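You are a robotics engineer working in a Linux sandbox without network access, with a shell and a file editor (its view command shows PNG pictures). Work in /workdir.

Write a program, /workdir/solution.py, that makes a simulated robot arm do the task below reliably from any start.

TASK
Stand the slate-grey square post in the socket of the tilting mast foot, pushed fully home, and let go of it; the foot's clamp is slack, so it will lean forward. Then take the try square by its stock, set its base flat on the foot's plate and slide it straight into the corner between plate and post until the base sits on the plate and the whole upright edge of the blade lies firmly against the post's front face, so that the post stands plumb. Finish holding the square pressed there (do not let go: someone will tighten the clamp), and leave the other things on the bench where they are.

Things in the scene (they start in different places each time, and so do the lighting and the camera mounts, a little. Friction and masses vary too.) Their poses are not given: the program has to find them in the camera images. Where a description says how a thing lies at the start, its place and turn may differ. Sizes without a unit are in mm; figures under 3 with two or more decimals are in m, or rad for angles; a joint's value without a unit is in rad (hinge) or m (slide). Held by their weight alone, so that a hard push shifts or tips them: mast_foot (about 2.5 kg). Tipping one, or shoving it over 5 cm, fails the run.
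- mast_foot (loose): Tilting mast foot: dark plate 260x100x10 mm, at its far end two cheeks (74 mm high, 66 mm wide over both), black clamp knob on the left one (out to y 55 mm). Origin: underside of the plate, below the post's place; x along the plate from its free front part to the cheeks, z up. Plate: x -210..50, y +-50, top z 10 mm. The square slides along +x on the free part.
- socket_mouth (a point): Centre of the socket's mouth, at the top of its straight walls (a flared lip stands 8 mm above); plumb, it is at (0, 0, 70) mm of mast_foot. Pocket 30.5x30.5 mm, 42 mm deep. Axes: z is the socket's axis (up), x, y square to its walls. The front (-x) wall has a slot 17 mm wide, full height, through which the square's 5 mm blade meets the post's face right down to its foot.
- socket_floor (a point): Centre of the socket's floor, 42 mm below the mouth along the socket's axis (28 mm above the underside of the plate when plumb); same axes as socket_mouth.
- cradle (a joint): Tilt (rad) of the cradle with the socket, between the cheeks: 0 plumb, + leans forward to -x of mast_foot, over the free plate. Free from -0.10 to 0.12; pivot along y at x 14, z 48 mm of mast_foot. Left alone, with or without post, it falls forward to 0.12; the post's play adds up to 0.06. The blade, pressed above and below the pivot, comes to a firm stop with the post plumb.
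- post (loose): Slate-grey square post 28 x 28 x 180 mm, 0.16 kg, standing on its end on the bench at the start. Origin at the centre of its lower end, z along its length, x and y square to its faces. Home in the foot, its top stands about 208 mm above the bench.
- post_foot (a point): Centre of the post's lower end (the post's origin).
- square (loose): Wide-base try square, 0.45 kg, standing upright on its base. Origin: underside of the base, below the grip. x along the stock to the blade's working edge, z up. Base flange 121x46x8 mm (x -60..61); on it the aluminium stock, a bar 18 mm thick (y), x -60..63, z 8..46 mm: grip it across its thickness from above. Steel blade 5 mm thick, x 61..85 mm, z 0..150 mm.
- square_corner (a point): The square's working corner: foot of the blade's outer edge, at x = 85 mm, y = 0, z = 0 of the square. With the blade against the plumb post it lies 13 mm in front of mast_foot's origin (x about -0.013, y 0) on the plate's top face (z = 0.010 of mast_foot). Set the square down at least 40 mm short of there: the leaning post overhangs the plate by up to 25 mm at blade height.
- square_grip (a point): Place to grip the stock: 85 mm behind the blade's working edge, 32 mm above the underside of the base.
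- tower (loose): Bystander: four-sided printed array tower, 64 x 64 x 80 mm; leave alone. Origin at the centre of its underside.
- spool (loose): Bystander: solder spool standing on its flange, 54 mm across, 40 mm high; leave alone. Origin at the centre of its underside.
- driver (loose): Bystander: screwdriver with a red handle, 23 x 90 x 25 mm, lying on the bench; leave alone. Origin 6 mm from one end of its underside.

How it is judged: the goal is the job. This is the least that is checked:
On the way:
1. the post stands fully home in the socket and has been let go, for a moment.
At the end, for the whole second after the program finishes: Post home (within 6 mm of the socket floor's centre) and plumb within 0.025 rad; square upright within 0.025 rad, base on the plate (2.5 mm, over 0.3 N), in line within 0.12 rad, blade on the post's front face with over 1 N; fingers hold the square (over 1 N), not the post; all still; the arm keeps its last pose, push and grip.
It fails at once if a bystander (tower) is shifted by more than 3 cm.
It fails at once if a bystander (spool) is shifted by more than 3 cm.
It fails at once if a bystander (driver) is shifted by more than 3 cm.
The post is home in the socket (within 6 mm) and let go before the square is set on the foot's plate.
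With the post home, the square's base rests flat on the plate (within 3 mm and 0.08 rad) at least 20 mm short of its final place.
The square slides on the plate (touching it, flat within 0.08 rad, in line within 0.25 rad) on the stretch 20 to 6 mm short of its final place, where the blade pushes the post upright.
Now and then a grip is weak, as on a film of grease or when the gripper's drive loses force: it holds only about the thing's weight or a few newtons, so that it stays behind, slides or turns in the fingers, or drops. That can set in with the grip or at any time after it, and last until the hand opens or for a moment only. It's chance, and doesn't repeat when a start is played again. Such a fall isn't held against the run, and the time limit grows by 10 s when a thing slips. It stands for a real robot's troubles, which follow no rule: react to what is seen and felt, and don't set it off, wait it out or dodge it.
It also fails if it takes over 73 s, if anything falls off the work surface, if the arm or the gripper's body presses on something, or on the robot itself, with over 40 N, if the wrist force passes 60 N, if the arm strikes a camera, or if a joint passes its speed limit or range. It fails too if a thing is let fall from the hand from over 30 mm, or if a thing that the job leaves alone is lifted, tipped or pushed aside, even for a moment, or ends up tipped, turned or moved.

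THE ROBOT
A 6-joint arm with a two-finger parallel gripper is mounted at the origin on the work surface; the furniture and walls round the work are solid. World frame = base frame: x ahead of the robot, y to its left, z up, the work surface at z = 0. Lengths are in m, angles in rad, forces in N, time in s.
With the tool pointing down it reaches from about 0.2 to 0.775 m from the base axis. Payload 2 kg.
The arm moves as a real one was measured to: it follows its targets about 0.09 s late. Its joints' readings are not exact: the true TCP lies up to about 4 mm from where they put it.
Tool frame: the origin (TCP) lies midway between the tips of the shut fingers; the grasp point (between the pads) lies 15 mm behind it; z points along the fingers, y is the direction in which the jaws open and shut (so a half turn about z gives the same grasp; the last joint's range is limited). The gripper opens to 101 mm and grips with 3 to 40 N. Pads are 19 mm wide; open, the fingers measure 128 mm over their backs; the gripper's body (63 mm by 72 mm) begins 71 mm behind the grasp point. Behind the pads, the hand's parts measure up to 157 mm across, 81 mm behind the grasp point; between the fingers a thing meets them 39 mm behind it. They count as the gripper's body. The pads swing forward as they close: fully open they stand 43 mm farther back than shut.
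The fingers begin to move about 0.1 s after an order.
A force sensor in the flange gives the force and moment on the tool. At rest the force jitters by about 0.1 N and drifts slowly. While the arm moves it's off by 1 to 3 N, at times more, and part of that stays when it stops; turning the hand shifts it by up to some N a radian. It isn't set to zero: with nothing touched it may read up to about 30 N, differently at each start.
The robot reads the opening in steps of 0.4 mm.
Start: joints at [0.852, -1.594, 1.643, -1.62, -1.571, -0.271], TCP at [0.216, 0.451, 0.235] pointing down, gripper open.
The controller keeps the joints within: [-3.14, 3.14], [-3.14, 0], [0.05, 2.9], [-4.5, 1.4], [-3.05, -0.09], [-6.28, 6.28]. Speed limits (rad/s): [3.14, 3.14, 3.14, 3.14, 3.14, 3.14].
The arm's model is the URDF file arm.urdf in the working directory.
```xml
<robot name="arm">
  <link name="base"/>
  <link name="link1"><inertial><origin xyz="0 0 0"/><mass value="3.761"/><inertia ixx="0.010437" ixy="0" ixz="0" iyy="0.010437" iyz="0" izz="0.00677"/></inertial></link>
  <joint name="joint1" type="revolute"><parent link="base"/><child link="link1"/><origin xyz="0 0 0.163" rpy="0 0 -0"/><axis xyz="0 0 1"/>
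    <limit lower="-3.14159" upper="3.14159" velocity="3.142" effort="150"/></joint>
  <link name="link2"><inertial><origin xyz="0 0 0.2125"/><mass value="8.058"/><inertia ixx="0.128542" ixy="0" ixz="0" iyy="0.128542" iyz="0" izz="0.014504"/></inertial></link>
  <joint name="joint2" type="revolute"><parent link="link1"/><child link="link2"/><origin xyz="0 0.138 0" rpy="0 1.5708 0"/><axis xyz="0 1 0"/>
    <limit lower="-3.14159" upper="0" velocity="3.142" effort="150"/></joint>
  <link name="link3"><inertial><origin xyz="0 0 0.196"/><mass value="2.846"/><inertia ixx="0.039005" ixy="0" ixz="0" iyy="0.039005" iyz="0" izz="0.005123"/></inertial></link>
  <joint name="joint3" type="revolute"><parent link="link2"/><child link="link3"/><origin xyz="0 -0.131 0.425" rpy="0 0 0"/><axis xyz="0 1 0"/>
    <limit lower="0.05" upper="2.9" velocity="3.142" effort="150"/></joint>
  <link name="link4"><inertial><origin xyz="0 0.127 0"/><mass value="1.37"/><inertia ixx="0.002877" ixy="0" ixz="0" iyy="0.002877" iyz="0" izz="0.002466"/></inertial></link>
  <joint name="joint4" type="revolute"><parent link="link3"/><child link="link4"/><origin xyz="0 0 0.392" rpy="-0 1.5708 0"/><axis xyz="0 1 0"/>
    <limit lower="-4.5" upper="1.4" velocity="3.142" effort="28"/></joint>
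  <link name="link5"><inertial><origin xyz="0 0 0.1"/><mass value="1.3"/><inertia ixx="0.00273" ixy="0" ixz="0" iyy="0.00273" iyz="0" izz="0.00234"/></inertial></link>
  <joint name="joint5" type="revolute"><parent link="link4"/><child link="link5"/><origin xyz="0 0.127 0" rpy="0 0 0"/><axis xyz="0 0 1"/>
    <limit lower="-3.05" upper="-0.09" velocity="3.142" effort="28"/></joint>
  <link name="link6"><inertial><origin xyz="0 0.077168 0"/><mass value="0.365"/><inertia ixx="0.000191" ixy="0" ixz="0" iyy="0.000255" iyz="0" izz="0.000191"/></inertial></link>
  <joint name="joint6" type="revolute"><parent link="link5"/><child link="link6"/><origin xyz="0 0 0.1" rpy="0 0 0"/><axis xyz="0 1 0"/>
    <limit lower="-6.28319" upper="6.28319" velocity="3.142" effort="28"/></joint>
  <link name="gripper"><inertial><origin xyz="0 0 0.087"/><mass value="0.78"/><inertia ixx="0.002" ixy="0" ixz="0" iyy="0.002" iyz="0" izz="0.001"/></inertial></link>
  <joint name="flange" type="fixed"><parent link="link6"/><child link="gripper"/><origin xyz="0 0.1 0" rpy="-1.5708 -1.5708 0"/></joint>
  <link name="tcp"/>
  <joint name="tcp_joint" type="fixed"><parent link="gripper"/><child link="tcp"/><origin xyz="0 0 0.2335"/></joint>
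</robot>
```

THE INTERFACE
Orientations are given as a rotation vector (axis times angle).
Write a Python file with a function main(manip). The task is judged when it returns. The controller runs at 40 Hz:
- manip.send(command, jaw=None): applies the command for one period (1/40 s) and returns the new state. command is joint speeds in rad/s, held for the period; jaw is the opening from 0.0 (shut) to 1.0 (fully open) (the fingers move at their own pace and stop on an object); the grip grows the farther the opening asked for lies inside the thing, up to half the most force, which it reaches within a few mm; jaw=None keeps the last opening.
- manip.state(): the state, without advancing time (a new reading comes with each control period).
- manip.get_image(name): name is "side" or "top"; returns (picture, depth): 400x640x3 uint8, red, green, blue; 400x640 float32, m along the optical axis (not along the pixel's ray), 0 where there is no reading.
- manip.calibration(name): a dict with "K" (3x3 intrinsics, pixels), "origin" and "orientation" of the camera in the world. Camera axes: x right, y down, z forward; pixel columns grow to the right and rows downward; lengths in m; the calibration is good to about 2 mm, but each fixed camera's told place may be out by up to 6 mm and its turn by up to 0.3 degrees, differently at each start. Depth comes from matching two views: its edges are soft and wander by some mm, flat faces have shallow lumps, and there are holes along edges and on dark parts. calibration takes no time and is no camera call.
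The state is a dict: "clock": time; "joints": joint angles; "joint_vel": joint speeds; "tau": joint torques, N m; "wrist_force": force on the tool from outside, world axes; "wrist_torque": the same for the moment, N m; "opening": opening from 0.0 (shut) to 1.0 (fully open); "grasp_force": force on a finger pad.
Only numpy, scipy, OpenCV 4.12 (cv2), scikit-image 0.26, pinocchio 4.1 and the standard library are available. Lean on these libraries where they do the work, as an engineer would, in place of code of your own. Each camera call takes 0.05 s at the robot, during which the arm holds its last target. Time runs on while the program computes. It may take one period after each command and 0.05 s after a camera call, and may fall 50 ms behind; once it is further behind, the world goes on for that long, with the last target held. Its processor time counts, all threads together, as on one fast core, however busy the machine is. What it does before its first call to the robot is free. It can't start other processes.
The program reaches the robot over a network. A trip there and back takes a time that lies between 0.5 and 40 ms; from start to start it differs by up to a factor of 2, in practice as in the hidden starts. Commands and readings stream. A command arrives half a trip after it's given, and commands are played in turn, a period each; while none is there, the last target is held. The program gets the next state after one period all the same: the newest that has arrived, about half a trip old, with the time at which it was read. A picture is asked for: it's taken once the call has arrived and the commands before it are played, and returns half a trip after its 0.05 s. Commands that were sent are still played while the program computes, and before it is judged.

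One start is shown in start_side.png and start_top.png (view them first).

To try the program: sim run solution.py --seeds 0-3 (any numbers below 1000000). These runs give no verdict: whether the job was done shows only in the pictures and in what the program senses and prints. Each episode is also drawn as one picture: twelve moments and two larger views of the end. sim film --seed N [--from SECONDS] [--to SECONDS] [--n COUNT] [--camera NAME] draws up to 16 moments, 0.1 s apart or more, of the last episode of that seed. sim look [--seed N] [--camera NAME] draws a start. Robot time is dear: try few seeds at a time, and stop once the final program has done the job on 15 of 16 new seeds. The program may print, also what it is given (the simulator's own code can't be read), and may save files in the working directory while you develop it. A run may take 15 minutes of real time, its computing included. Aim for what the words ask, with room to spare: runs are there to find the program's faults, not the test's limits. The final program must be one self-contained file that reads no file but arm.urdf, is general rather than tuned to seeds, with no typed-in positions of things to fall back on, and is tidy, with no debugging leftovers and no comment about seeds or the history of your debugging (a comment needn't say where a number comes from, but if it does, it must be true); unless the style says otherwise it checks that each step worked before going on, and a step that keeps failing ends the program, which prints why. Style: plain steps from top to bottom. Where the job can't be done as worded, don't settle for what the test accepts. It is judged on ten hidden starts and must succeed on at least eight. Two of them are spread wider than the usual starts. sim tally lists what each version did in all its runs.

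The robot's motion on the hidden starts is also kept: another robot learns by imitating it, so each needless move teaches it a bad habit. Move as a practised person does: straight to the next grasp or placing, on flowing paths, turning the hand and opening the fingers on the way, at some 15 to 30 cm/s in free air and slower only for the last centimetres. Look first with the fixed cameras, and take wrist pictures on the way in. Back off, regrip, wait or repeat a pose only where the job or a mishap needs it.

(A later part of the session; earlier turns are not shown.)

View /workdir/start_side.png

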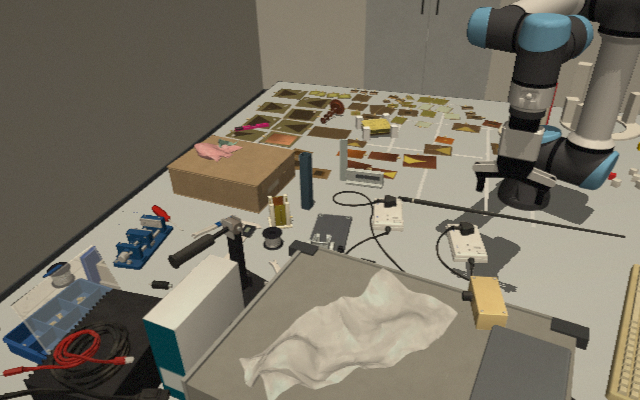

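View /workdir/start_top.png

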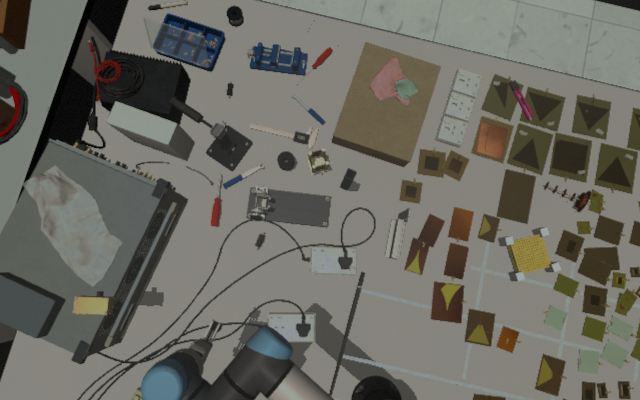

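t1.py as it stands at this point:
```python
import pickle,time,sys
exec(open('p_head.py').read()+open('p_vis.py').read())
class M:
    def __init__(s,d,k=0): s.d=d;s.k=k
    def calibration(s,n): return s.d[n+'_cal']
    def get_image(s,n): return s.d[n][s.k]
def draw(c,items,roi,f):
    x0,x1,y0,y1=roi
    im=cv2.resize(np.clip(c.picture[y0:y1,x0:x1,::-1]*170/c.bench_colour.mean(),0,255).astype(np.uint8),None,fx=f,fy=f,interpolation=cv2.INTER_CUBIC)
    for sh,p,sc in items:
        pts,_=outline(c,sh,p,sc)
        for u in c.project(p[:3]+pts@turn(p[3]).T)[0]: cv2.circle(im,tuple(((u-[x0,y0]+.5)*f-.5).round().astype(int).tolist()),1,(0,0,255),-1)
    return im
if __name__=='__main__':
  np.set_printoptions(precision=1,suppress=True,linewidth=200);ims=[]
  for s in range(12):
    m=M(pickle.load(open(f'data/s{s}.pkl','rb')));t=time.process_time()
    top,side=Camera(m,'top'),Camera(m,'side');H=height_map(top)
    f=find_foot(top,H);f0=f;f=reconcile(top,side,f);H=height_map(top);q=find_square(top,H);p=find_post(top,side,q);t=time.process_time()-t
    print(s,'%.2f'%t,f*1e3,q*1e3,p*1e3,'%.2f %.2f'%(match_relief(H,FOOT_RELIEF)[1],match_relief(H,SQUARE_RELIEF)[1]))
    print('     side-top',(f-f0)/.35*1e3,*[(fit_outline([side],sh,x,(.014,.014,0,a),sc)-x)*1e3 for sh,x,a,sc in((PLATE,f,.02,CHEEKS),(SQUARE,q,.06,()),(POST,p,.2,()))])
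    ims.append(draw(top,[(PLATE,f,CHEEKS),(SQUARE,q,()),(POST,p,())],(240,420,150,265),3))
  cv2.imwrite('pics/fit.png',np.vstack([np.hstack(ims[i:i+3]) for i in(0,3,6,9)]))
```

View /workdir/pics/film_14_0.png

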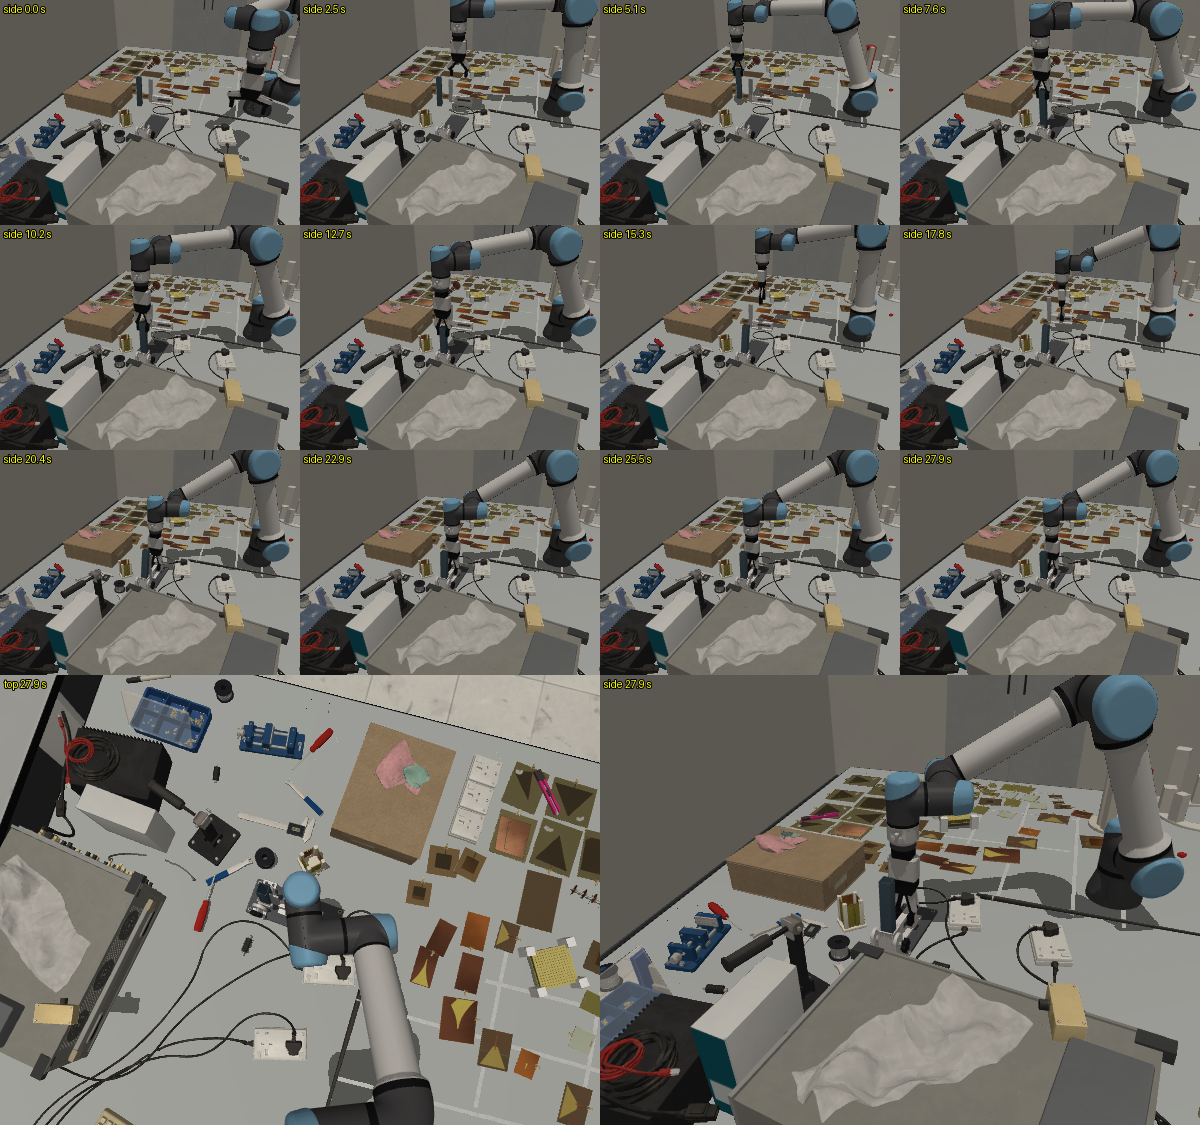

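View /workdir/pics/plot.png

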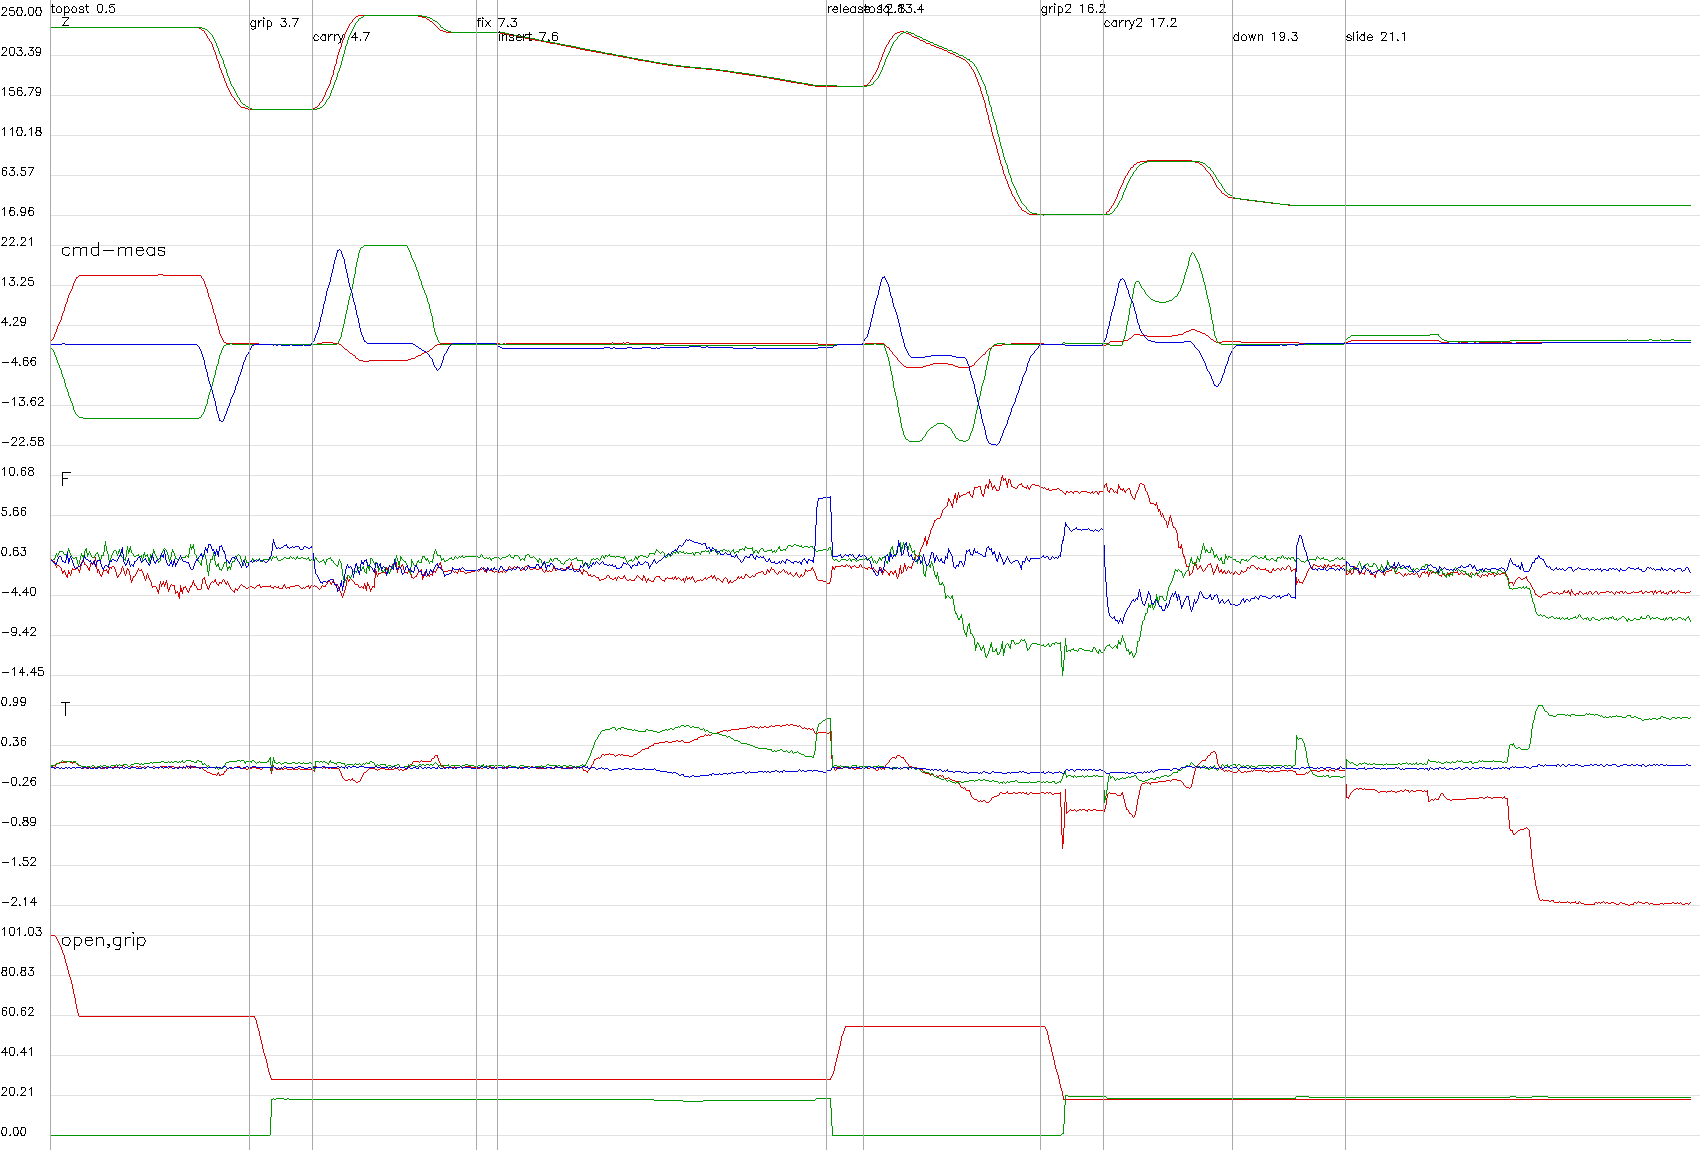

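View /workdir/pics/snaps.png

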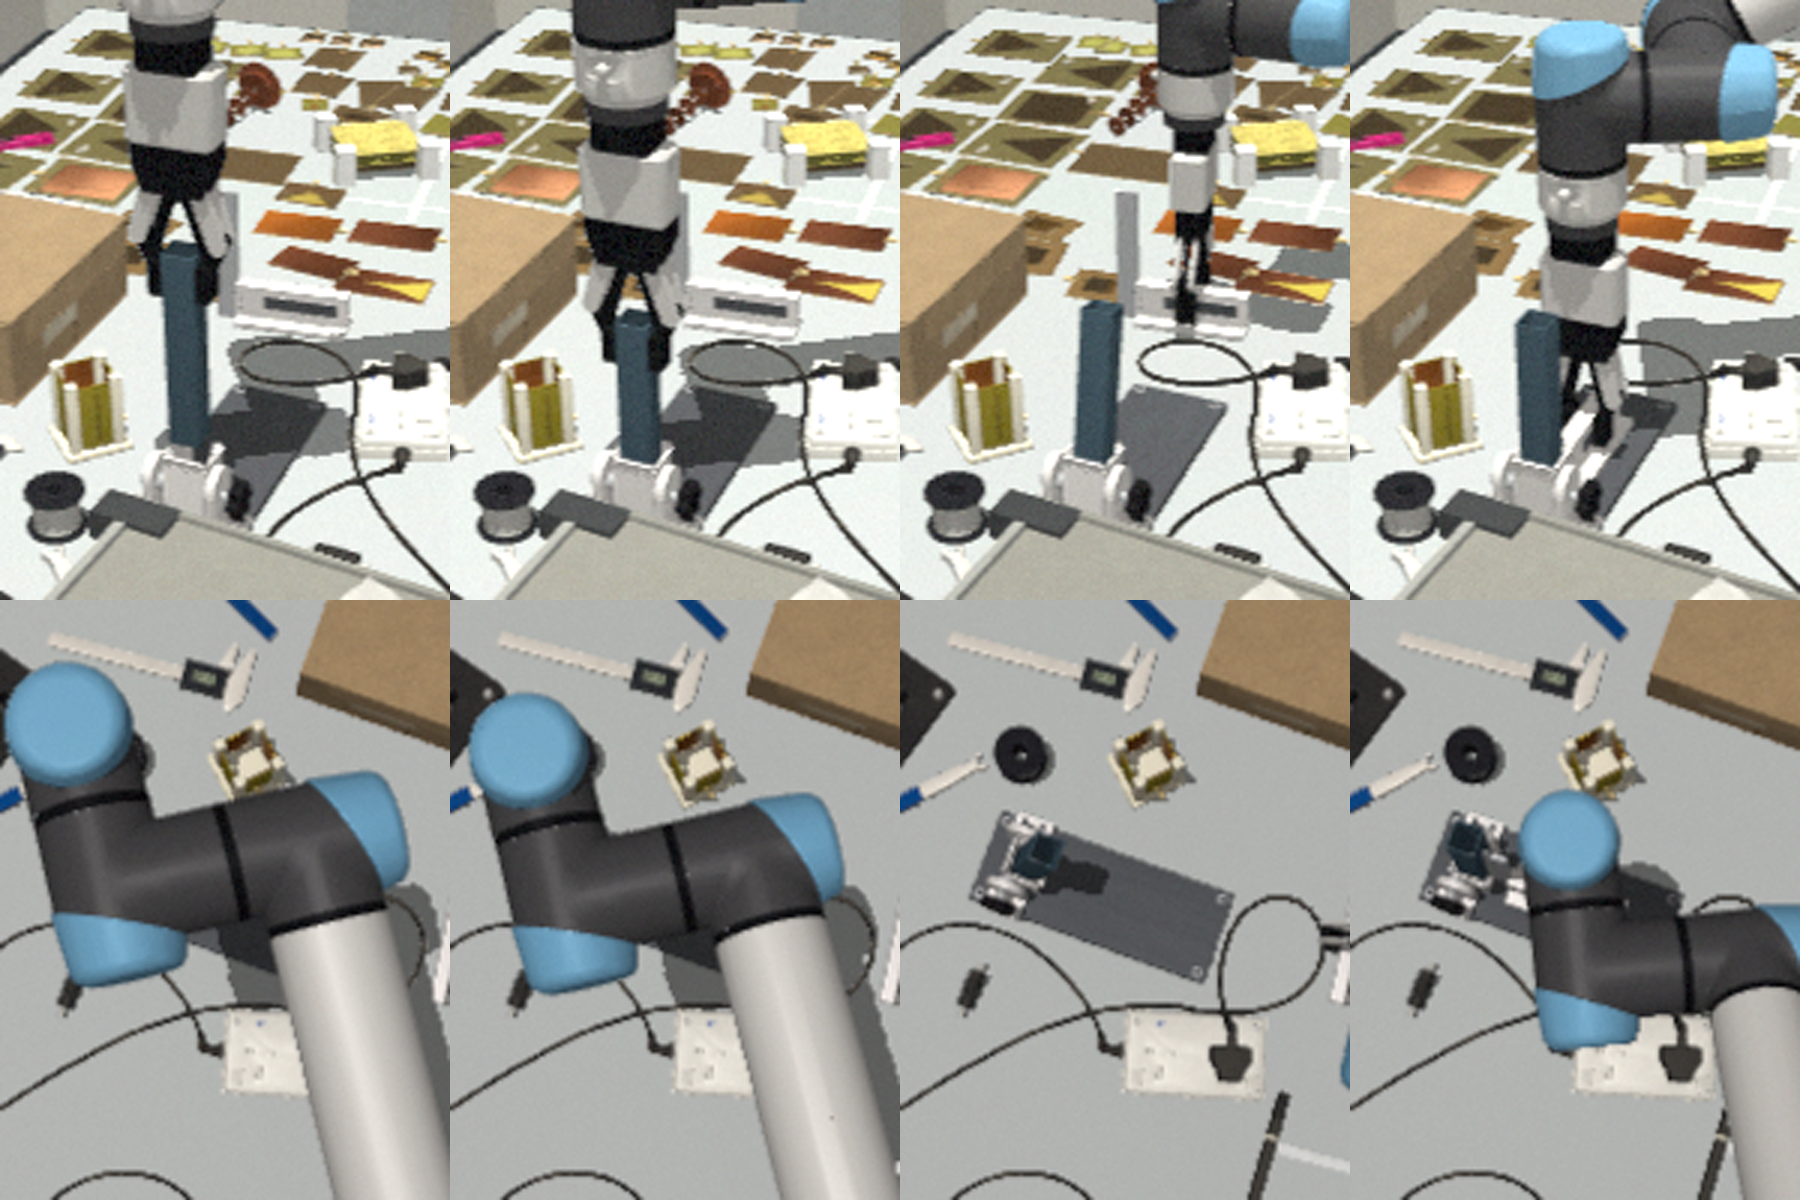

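```bash
cd /workdir; cat > t2.py <<'E'
from t1 import *
L,I=pickle.load(open('data/log0.pkl','rb'));foot,sq,post=I['poses']
def cam(n,name):
    c=Camera.__new__(Camera);c.manip=M(I[n]);c.name=name;c.K,c.origin,c.R=I['cams'][name=='side'];c.look();c.bench_colour=np.ones(3)*130;return c
c=cam('hover','side');e=np.r_[foot[:2],.09,foot[3]]
a=draw(c,[(POST,e,())],(285,345,150,255),9);b=draw(c,[],(285,345,150,255),9)
m=M(pickle.load(open('data/s0.pkl','rb')));s=Camera(m,'side');s.K,s.origin,s.R=I['cams'][1]
cv2.imwrite('pics/fit.png',np.hstack([a,b,draw(s,[(POST,post,())],(275,335,115,220),9)]))
A=np.array([l[1:] for l in L]);np.set_printoptions(precision=2,suppress=True,linewidth=200)
R=turn(foot[3])
for t0,t1,st in((12.3,12.9,1),(20.2,20.9,1),(23.6,24.9,2)):
  for r in A[(A[:,0]>t0)&(A[:,0]<t1)][::st]:print('%.2f'%r[0],(r[1:4]-foot[:3])@R*1e3,(r[4:7]-foot[:3])@R*1e3,r[7:10]@R,r[10:13]@R)
  print()
E
python t2.py
```

View /workdir/pics/fit.png

```text
12.32 [ -0.22  -0.1  171.26] [ -0.06   0.11 172.23] [ 6.67  1.82 -8.08] [ 0.36 -0.71 -0.1 ]
12.35 [ -0.2   -0.09 170.95] [ -0.03   0.12 171.91] [ 6.64  1.43 -8.07] [ 0.36 -0.71 -0.1 ]
12.38 [ -0.18  -0.08 170.63] [ -0.02   0.12 171.59] [ 6.55  1.81 -8.26] [ 0.37 -0.7  -0.1 ]
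12.40 [ -0.16  -0.08 170.31] [ -0.     0.13 171.27] [ 6.34  1.99 -8.04] [ 0.34 -0.71 -0.08]
12.43 [ -0.15  -0.06 170.  ] [  0.01   0.13 170.94] [ 6.59  1.64 -8.5 ] [ 0.33 -0.7  -0.11]
12.45 [ -0.13  -0.06 169.66] [  0.03   0.14 170.62] [ 6.19  1.77 -7.93] [ 0.32 -0.68 -0.09]
12.47 [ -0.12  -0.05 169.35] [  0.04   0.15 170.29] [ 6.43  1.66 -7.73] [ 0.31 -0.69 -0.1 ]
12.50 [ -0.1   -0.04 169.06] [  0.05   0.15 169.97] [ 6.62  1.   -8.  ] [ 0.29 -0.69 -0.1 ]
12.53 [ -0.08  -0.04 168.75] [  0.07   0.16 169.65] [ 6.55  1.3  -8.32] [ 0.28 -0.68 -0.09]
12.55 [ -0.07  -0.03 168.42] [  0.08   0.15 169.35] [ 6.5   1.14 -7.9 ] [ 0.29 -0.68 -0.09]
12.57 [ -0.05  -0.03 168.12] [  0.08   0.16 169.03] [ 6.6   1.12 -7.95] [ 0.28 -0.68 -0.08]
12.60 [ -0.04  -0.02 167.81] [  0.1    0.16 168.73] [ 6.71  0.73 -7.99] [ 0.27 -0.69 -0.11]
12.62 [ -0.02  -0.02 167.5 ] [  0.12   0.18 168.4 ] [ 6.4   1.1  -8.25] [ 0.27 -0.67 -0.08]
12.65 [ -0.01  -0.01 167.18] [  0.14   0.18 168.1 ] [ 6.18  1.35 -5.41] [ 0.38 -0.57 -0.1 ]
12.68 [ -0.    -0.01 167.03] [  0.2    0.11 167.95] [ 5.67  1.89 -1.55] [ 0.61 -0.49 -0.09]
12.70 [  0.     0.   167.12] [  0.27   0.04 167.91] [ 5.78  2.12 -0.17] [ 0.74 -0.46 -0.1 ]
12.82 [  0.     0.   167.12] [  0.39   0.02 167.92] [ 5.81  2.31 -0.11] [ 0.83 -0.43 -0.12]
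12.85 [  0.     0.   167.12] [  0.39   0.02 167.92] [ 5.62  2.49 -0.04] [ 0.82 -0.42 -0.09]
12.88 [  0.     0.   167.12] [  0.39   0.03 167.92] [ 5.89  2.58 -0.02] [ 0.83 -0.43 -0.1 ]

20.23 [-145.      0.     28.14] [-145.16    0.39   28.3 ] [  5.33   0.74 -12.66] [-0.08 -0.12 -0.05]
20.25 [-145.      0.     27.92] [-145.16    0.38   28.1 ] [  5.33   0.52 -12.68] [-0.08 -0.11 -0.06]
20.27 [-145.     0.    27.7] [-145.16    0.38   27.89] [  4.96   0.3  -12.77] [-0.07 -0.1  -0.06]
20.30 [-145.      0.     27.47] [-145.15    0.36   27.71] [ 4.57  2.22 -6.2 ] [ 0.35  0.1  -0.06]
20.32 [-145.     0.    27.5] [-145.11    0.25   27.66] [ 4.83  1.76 -5.43] [ 0.3   0.08 -0.07]
20.35 [-145.      0.     27.55] [-145.06    0.14   27.64] [ 4.57  1.96 -4.77] [ 0.31  0.08 -0.07]
20.38 [-145.     0.    27.6] [-145.03    0.07   27.62] [ 4.28  1.85 -4.94] [ 0.31  0.09 -0.05]
20.40 [-145.      0.     27.66] [-145.01    0.05   27.64] [ 4.29  2.02 -5.42] [ 0.3   0.08 -0.04]
20.43 [-145.     0.    27.7] [-145.01    0.05   27.65] [ 4.31  1.53 -6.49] [ 0.21  0.06 -0.05]
20.45 [-145.      0.     27.73] [-145.01    0.04   27.67] [ 4.76  1.13 -6.94] [ 0.09 -0.02 -0.05]
20.48 [-145.      0.     27.76] [-145.02    0.05   27.67] [ 4.96  0.7  -7.67] [-0.02 -0.06 -0.05]
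20.50 [-145.      0.     27.78] [-145.02    0.05   27.68] [ 5.12  0.29 -8.33] [-0.1  -0.11 -0.04]
20.52 [-145.      0.     27.79] [-145.02    0.05   27.68] [ 5.21  0.24 -8.54] [-0.14 -0.14 -0.04]
20.55 [-145.      0.     27.79] [-145.02    0.05   27.69] [ 5.12  0.33 -9.04] [-0.17 -0.15 -0.05]
20.57 [-145.     0.    27.8] [-145.02    0.05   27.69] [ 5.28 -0.09 -9.04] [-0.21 -0.17 -0.06]
20.60 [-145.     0.    27.8] [-145.01    0.05   27.69] [ 5.21 -0.09 -9.01] [-0.22 -0.17 -0.07]
20.62 [-145.     0.    27.8] [-145.02    0.06   27.67] [ 5.52  0.26 -9.17] [-0.23 -0.17 -0.04]
20.65 [-145.     0.    27.8] [-145.02    0.05   27.68] [ 5.44  0.13 -8.96] [-0.24 -0.16 -0.06]
20.68 [-145.     0.    27.8] [-145.02    0.06   27.68] [ 5.27  0.05 -9.15] [-0.24 -0.17 -0.04]
20.70 [-145.     0.    27.8] [-145.02    0.05   27.68] [ 5.38  0.14 -9.13] [-0.23 -0.18 -0.04]
20.73 [-145.     0.    27.8] [-145.02    0.06   27.68] [ 5.39  0.39 -9.07] [-0.23 -0.17 -0.05]
20.75 [-145.     0.    27.8] [-145.03    0.05   27.69] [ 5.28 -0.1  -8.91] [-0.22 -0.18 -0.06]
20.77 [-145.     0.    27.8] [-145.02    0.05   27.7 ] [ 5.18  0.17 -9.18] [-0.22 -0.18 -0.05]
20.80 [-145.     0.    27.8] [-145.01    0.08   27.67] [ 5.25 -0.1  -9.11] [-0.22 -0.16 -0.04]
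20.82 [-145.     0.    27.8] [-145.02    0.05   27.68] [ 5.01  0.03 -9.  ] [-0.23 -0.19 -0.05]
20.85 [-145.     0.    27.8] [-145.01    0.05   27.7 ] [ 5.12  0.16 -8.93] [-0.24 -0.17 -0.05]
20.88 [-145.     0.    27.8] [-145.03    0.05   27.69] [ 5.11 -0.05 -8.96] [-0.24 -0.17 -0.06]

23.62 [-100.82   -0.     27.95] [-101.55    0.02   27.81] [ 3.08  0.12 -9.33] [-0.17  0.31 -0.05]
23.68 [-100.54   -0.     27.95] [-101.25    0.04   27.8 ] [ 1.06  0.9  -8.07] [-0.09  0.83 -0.07]
23.73 [-100.34   -0.     27.98] [-101.11   -0.     27.81] [ 1.   0.7 -8.2] [-0.09  0.88 -0.03]
23.77 [-100.15   -0.     27.99] [-100.91   -0.01   27.82] [ 1.23  0.54 -8.44] [-0.14  0.91 -0.04]
23.82 [-99.94  -0.    28.01] [-100.71    0.     27.82] [ 1.46  0.16 -8.64] [-0.13  0.85 -0.04]
23.88 [-99.73  -0.    28.01] [-100.5     0.     27.83] [ 1.32  0.4  -8.26] [-0.15  0.84 -0.04]
23.93 [-99.51  -0.    28.02] [-100.3    -0.     27.84] [ 1.3   0.21 -9.41] [-0.15  0.82 -0.03]
23.98 [-99.3   -0.    28.02] [-100.09    0.01   27.83] [ 1.22  0.48 -9.41] [-0.15  0.83 -0.04]
24.02 [-99.1   -0.    28.01] [-99.9    0.02  27.82] [ 0.19  0.85 -8.59] [-0.07  1.28 -0.05]
24.07 [-98.97  -0.    28.03] [-99.86   0.01  27.82] [-1.07  1.03 -8.22] [ 0.06  1.68 -0.03]
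24.12 [-98.9   -0.    28.06] [-99.85  -0.01  27.82] [-2.46  1.12 -7.74] [ 0.12  1.97 -0.02]
24.18 [-98.89  -0.    28.09] [-99.83  -0.    27.84] [-2.61  1.45 -7.76] [ 0.13  2.11 -0.01]
24.23 [-98.88  -0.    28.13] [-99.83   0.    27.84] [-2.57  0.96 -7.87] [ 0.07  2.1  -0.02]
24.27 [-98.87  -0.    28.15] [-99.83  -0.    27.84] [-2.78  0.92 -8.78] [ 0.03  2.08 -0.02]
24.32 [-98.87  -0.    28.16] [-99.82  -0.01  27.86] [-2.71  0.7  -8.73] [-0.03  2.08 -0.01]
24.38 [-98.86  -0.    28.16] [-99.82   0.01  27.84] [-2.74  0.87 -9.2 ] [-0.05  2.07 -0.01]
24.43 [-98.85  -0.    28.16] [-99.82   0.    27.85] [-2.75  0.65 -8.83] [-0.04  2.09 -0.03]
24.48 [-98.85  -0.    28.16] [-99.82   0.    27.85] [-2.86  0.96 -8.95] [-0.03  2.09 -0.01]
24.52 [-98.86  -0.    28.17] [-99.82   0.    27.84] [-2.81  0.77 -8.92] [-0.03  2.1  -0.  ]
24.57 [-98.86  -0.    28.17] [-99.83   0.    27.84] [-2.82  0.68 -9.18] [-0.04  2.09 -0.02]
24.62 [-98.85  -0.    28.17] [-99.82  -0.01  27.85] [-2.83  0.41 -8.9 ] [-0.04  2.09 -0.  ]
24.68 [-98.85  -0.    28.17] [-99.82  -0.01  27.85] [-2.71  0.31 -8.9 ] [-0.03  2.1  -0.01]
24.73 [-98.85  -0.    28.17] [-99.82  -0.01  27.86] [-2.78  1.12 -9.14] [-0.03  2.08 -0.  ]
24.77 [-98.85  -0.    28.17] [-99.83  -0.01  27.85] [-2.74  0.93 -8.88] [-0.05  2.1  -0.02]
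24.82 [-98.83  -0.    28.17] [-99.82  -0.01  27.85] [-2.74  0.7  -9.13] [-0.04  2.11 -0.03]
24.88 [-98.83  -0.    28.17] [-99.82   0.01  27.85] [-2.91  0.8  -9.08] [-0.05  2.13 -0.01]
```

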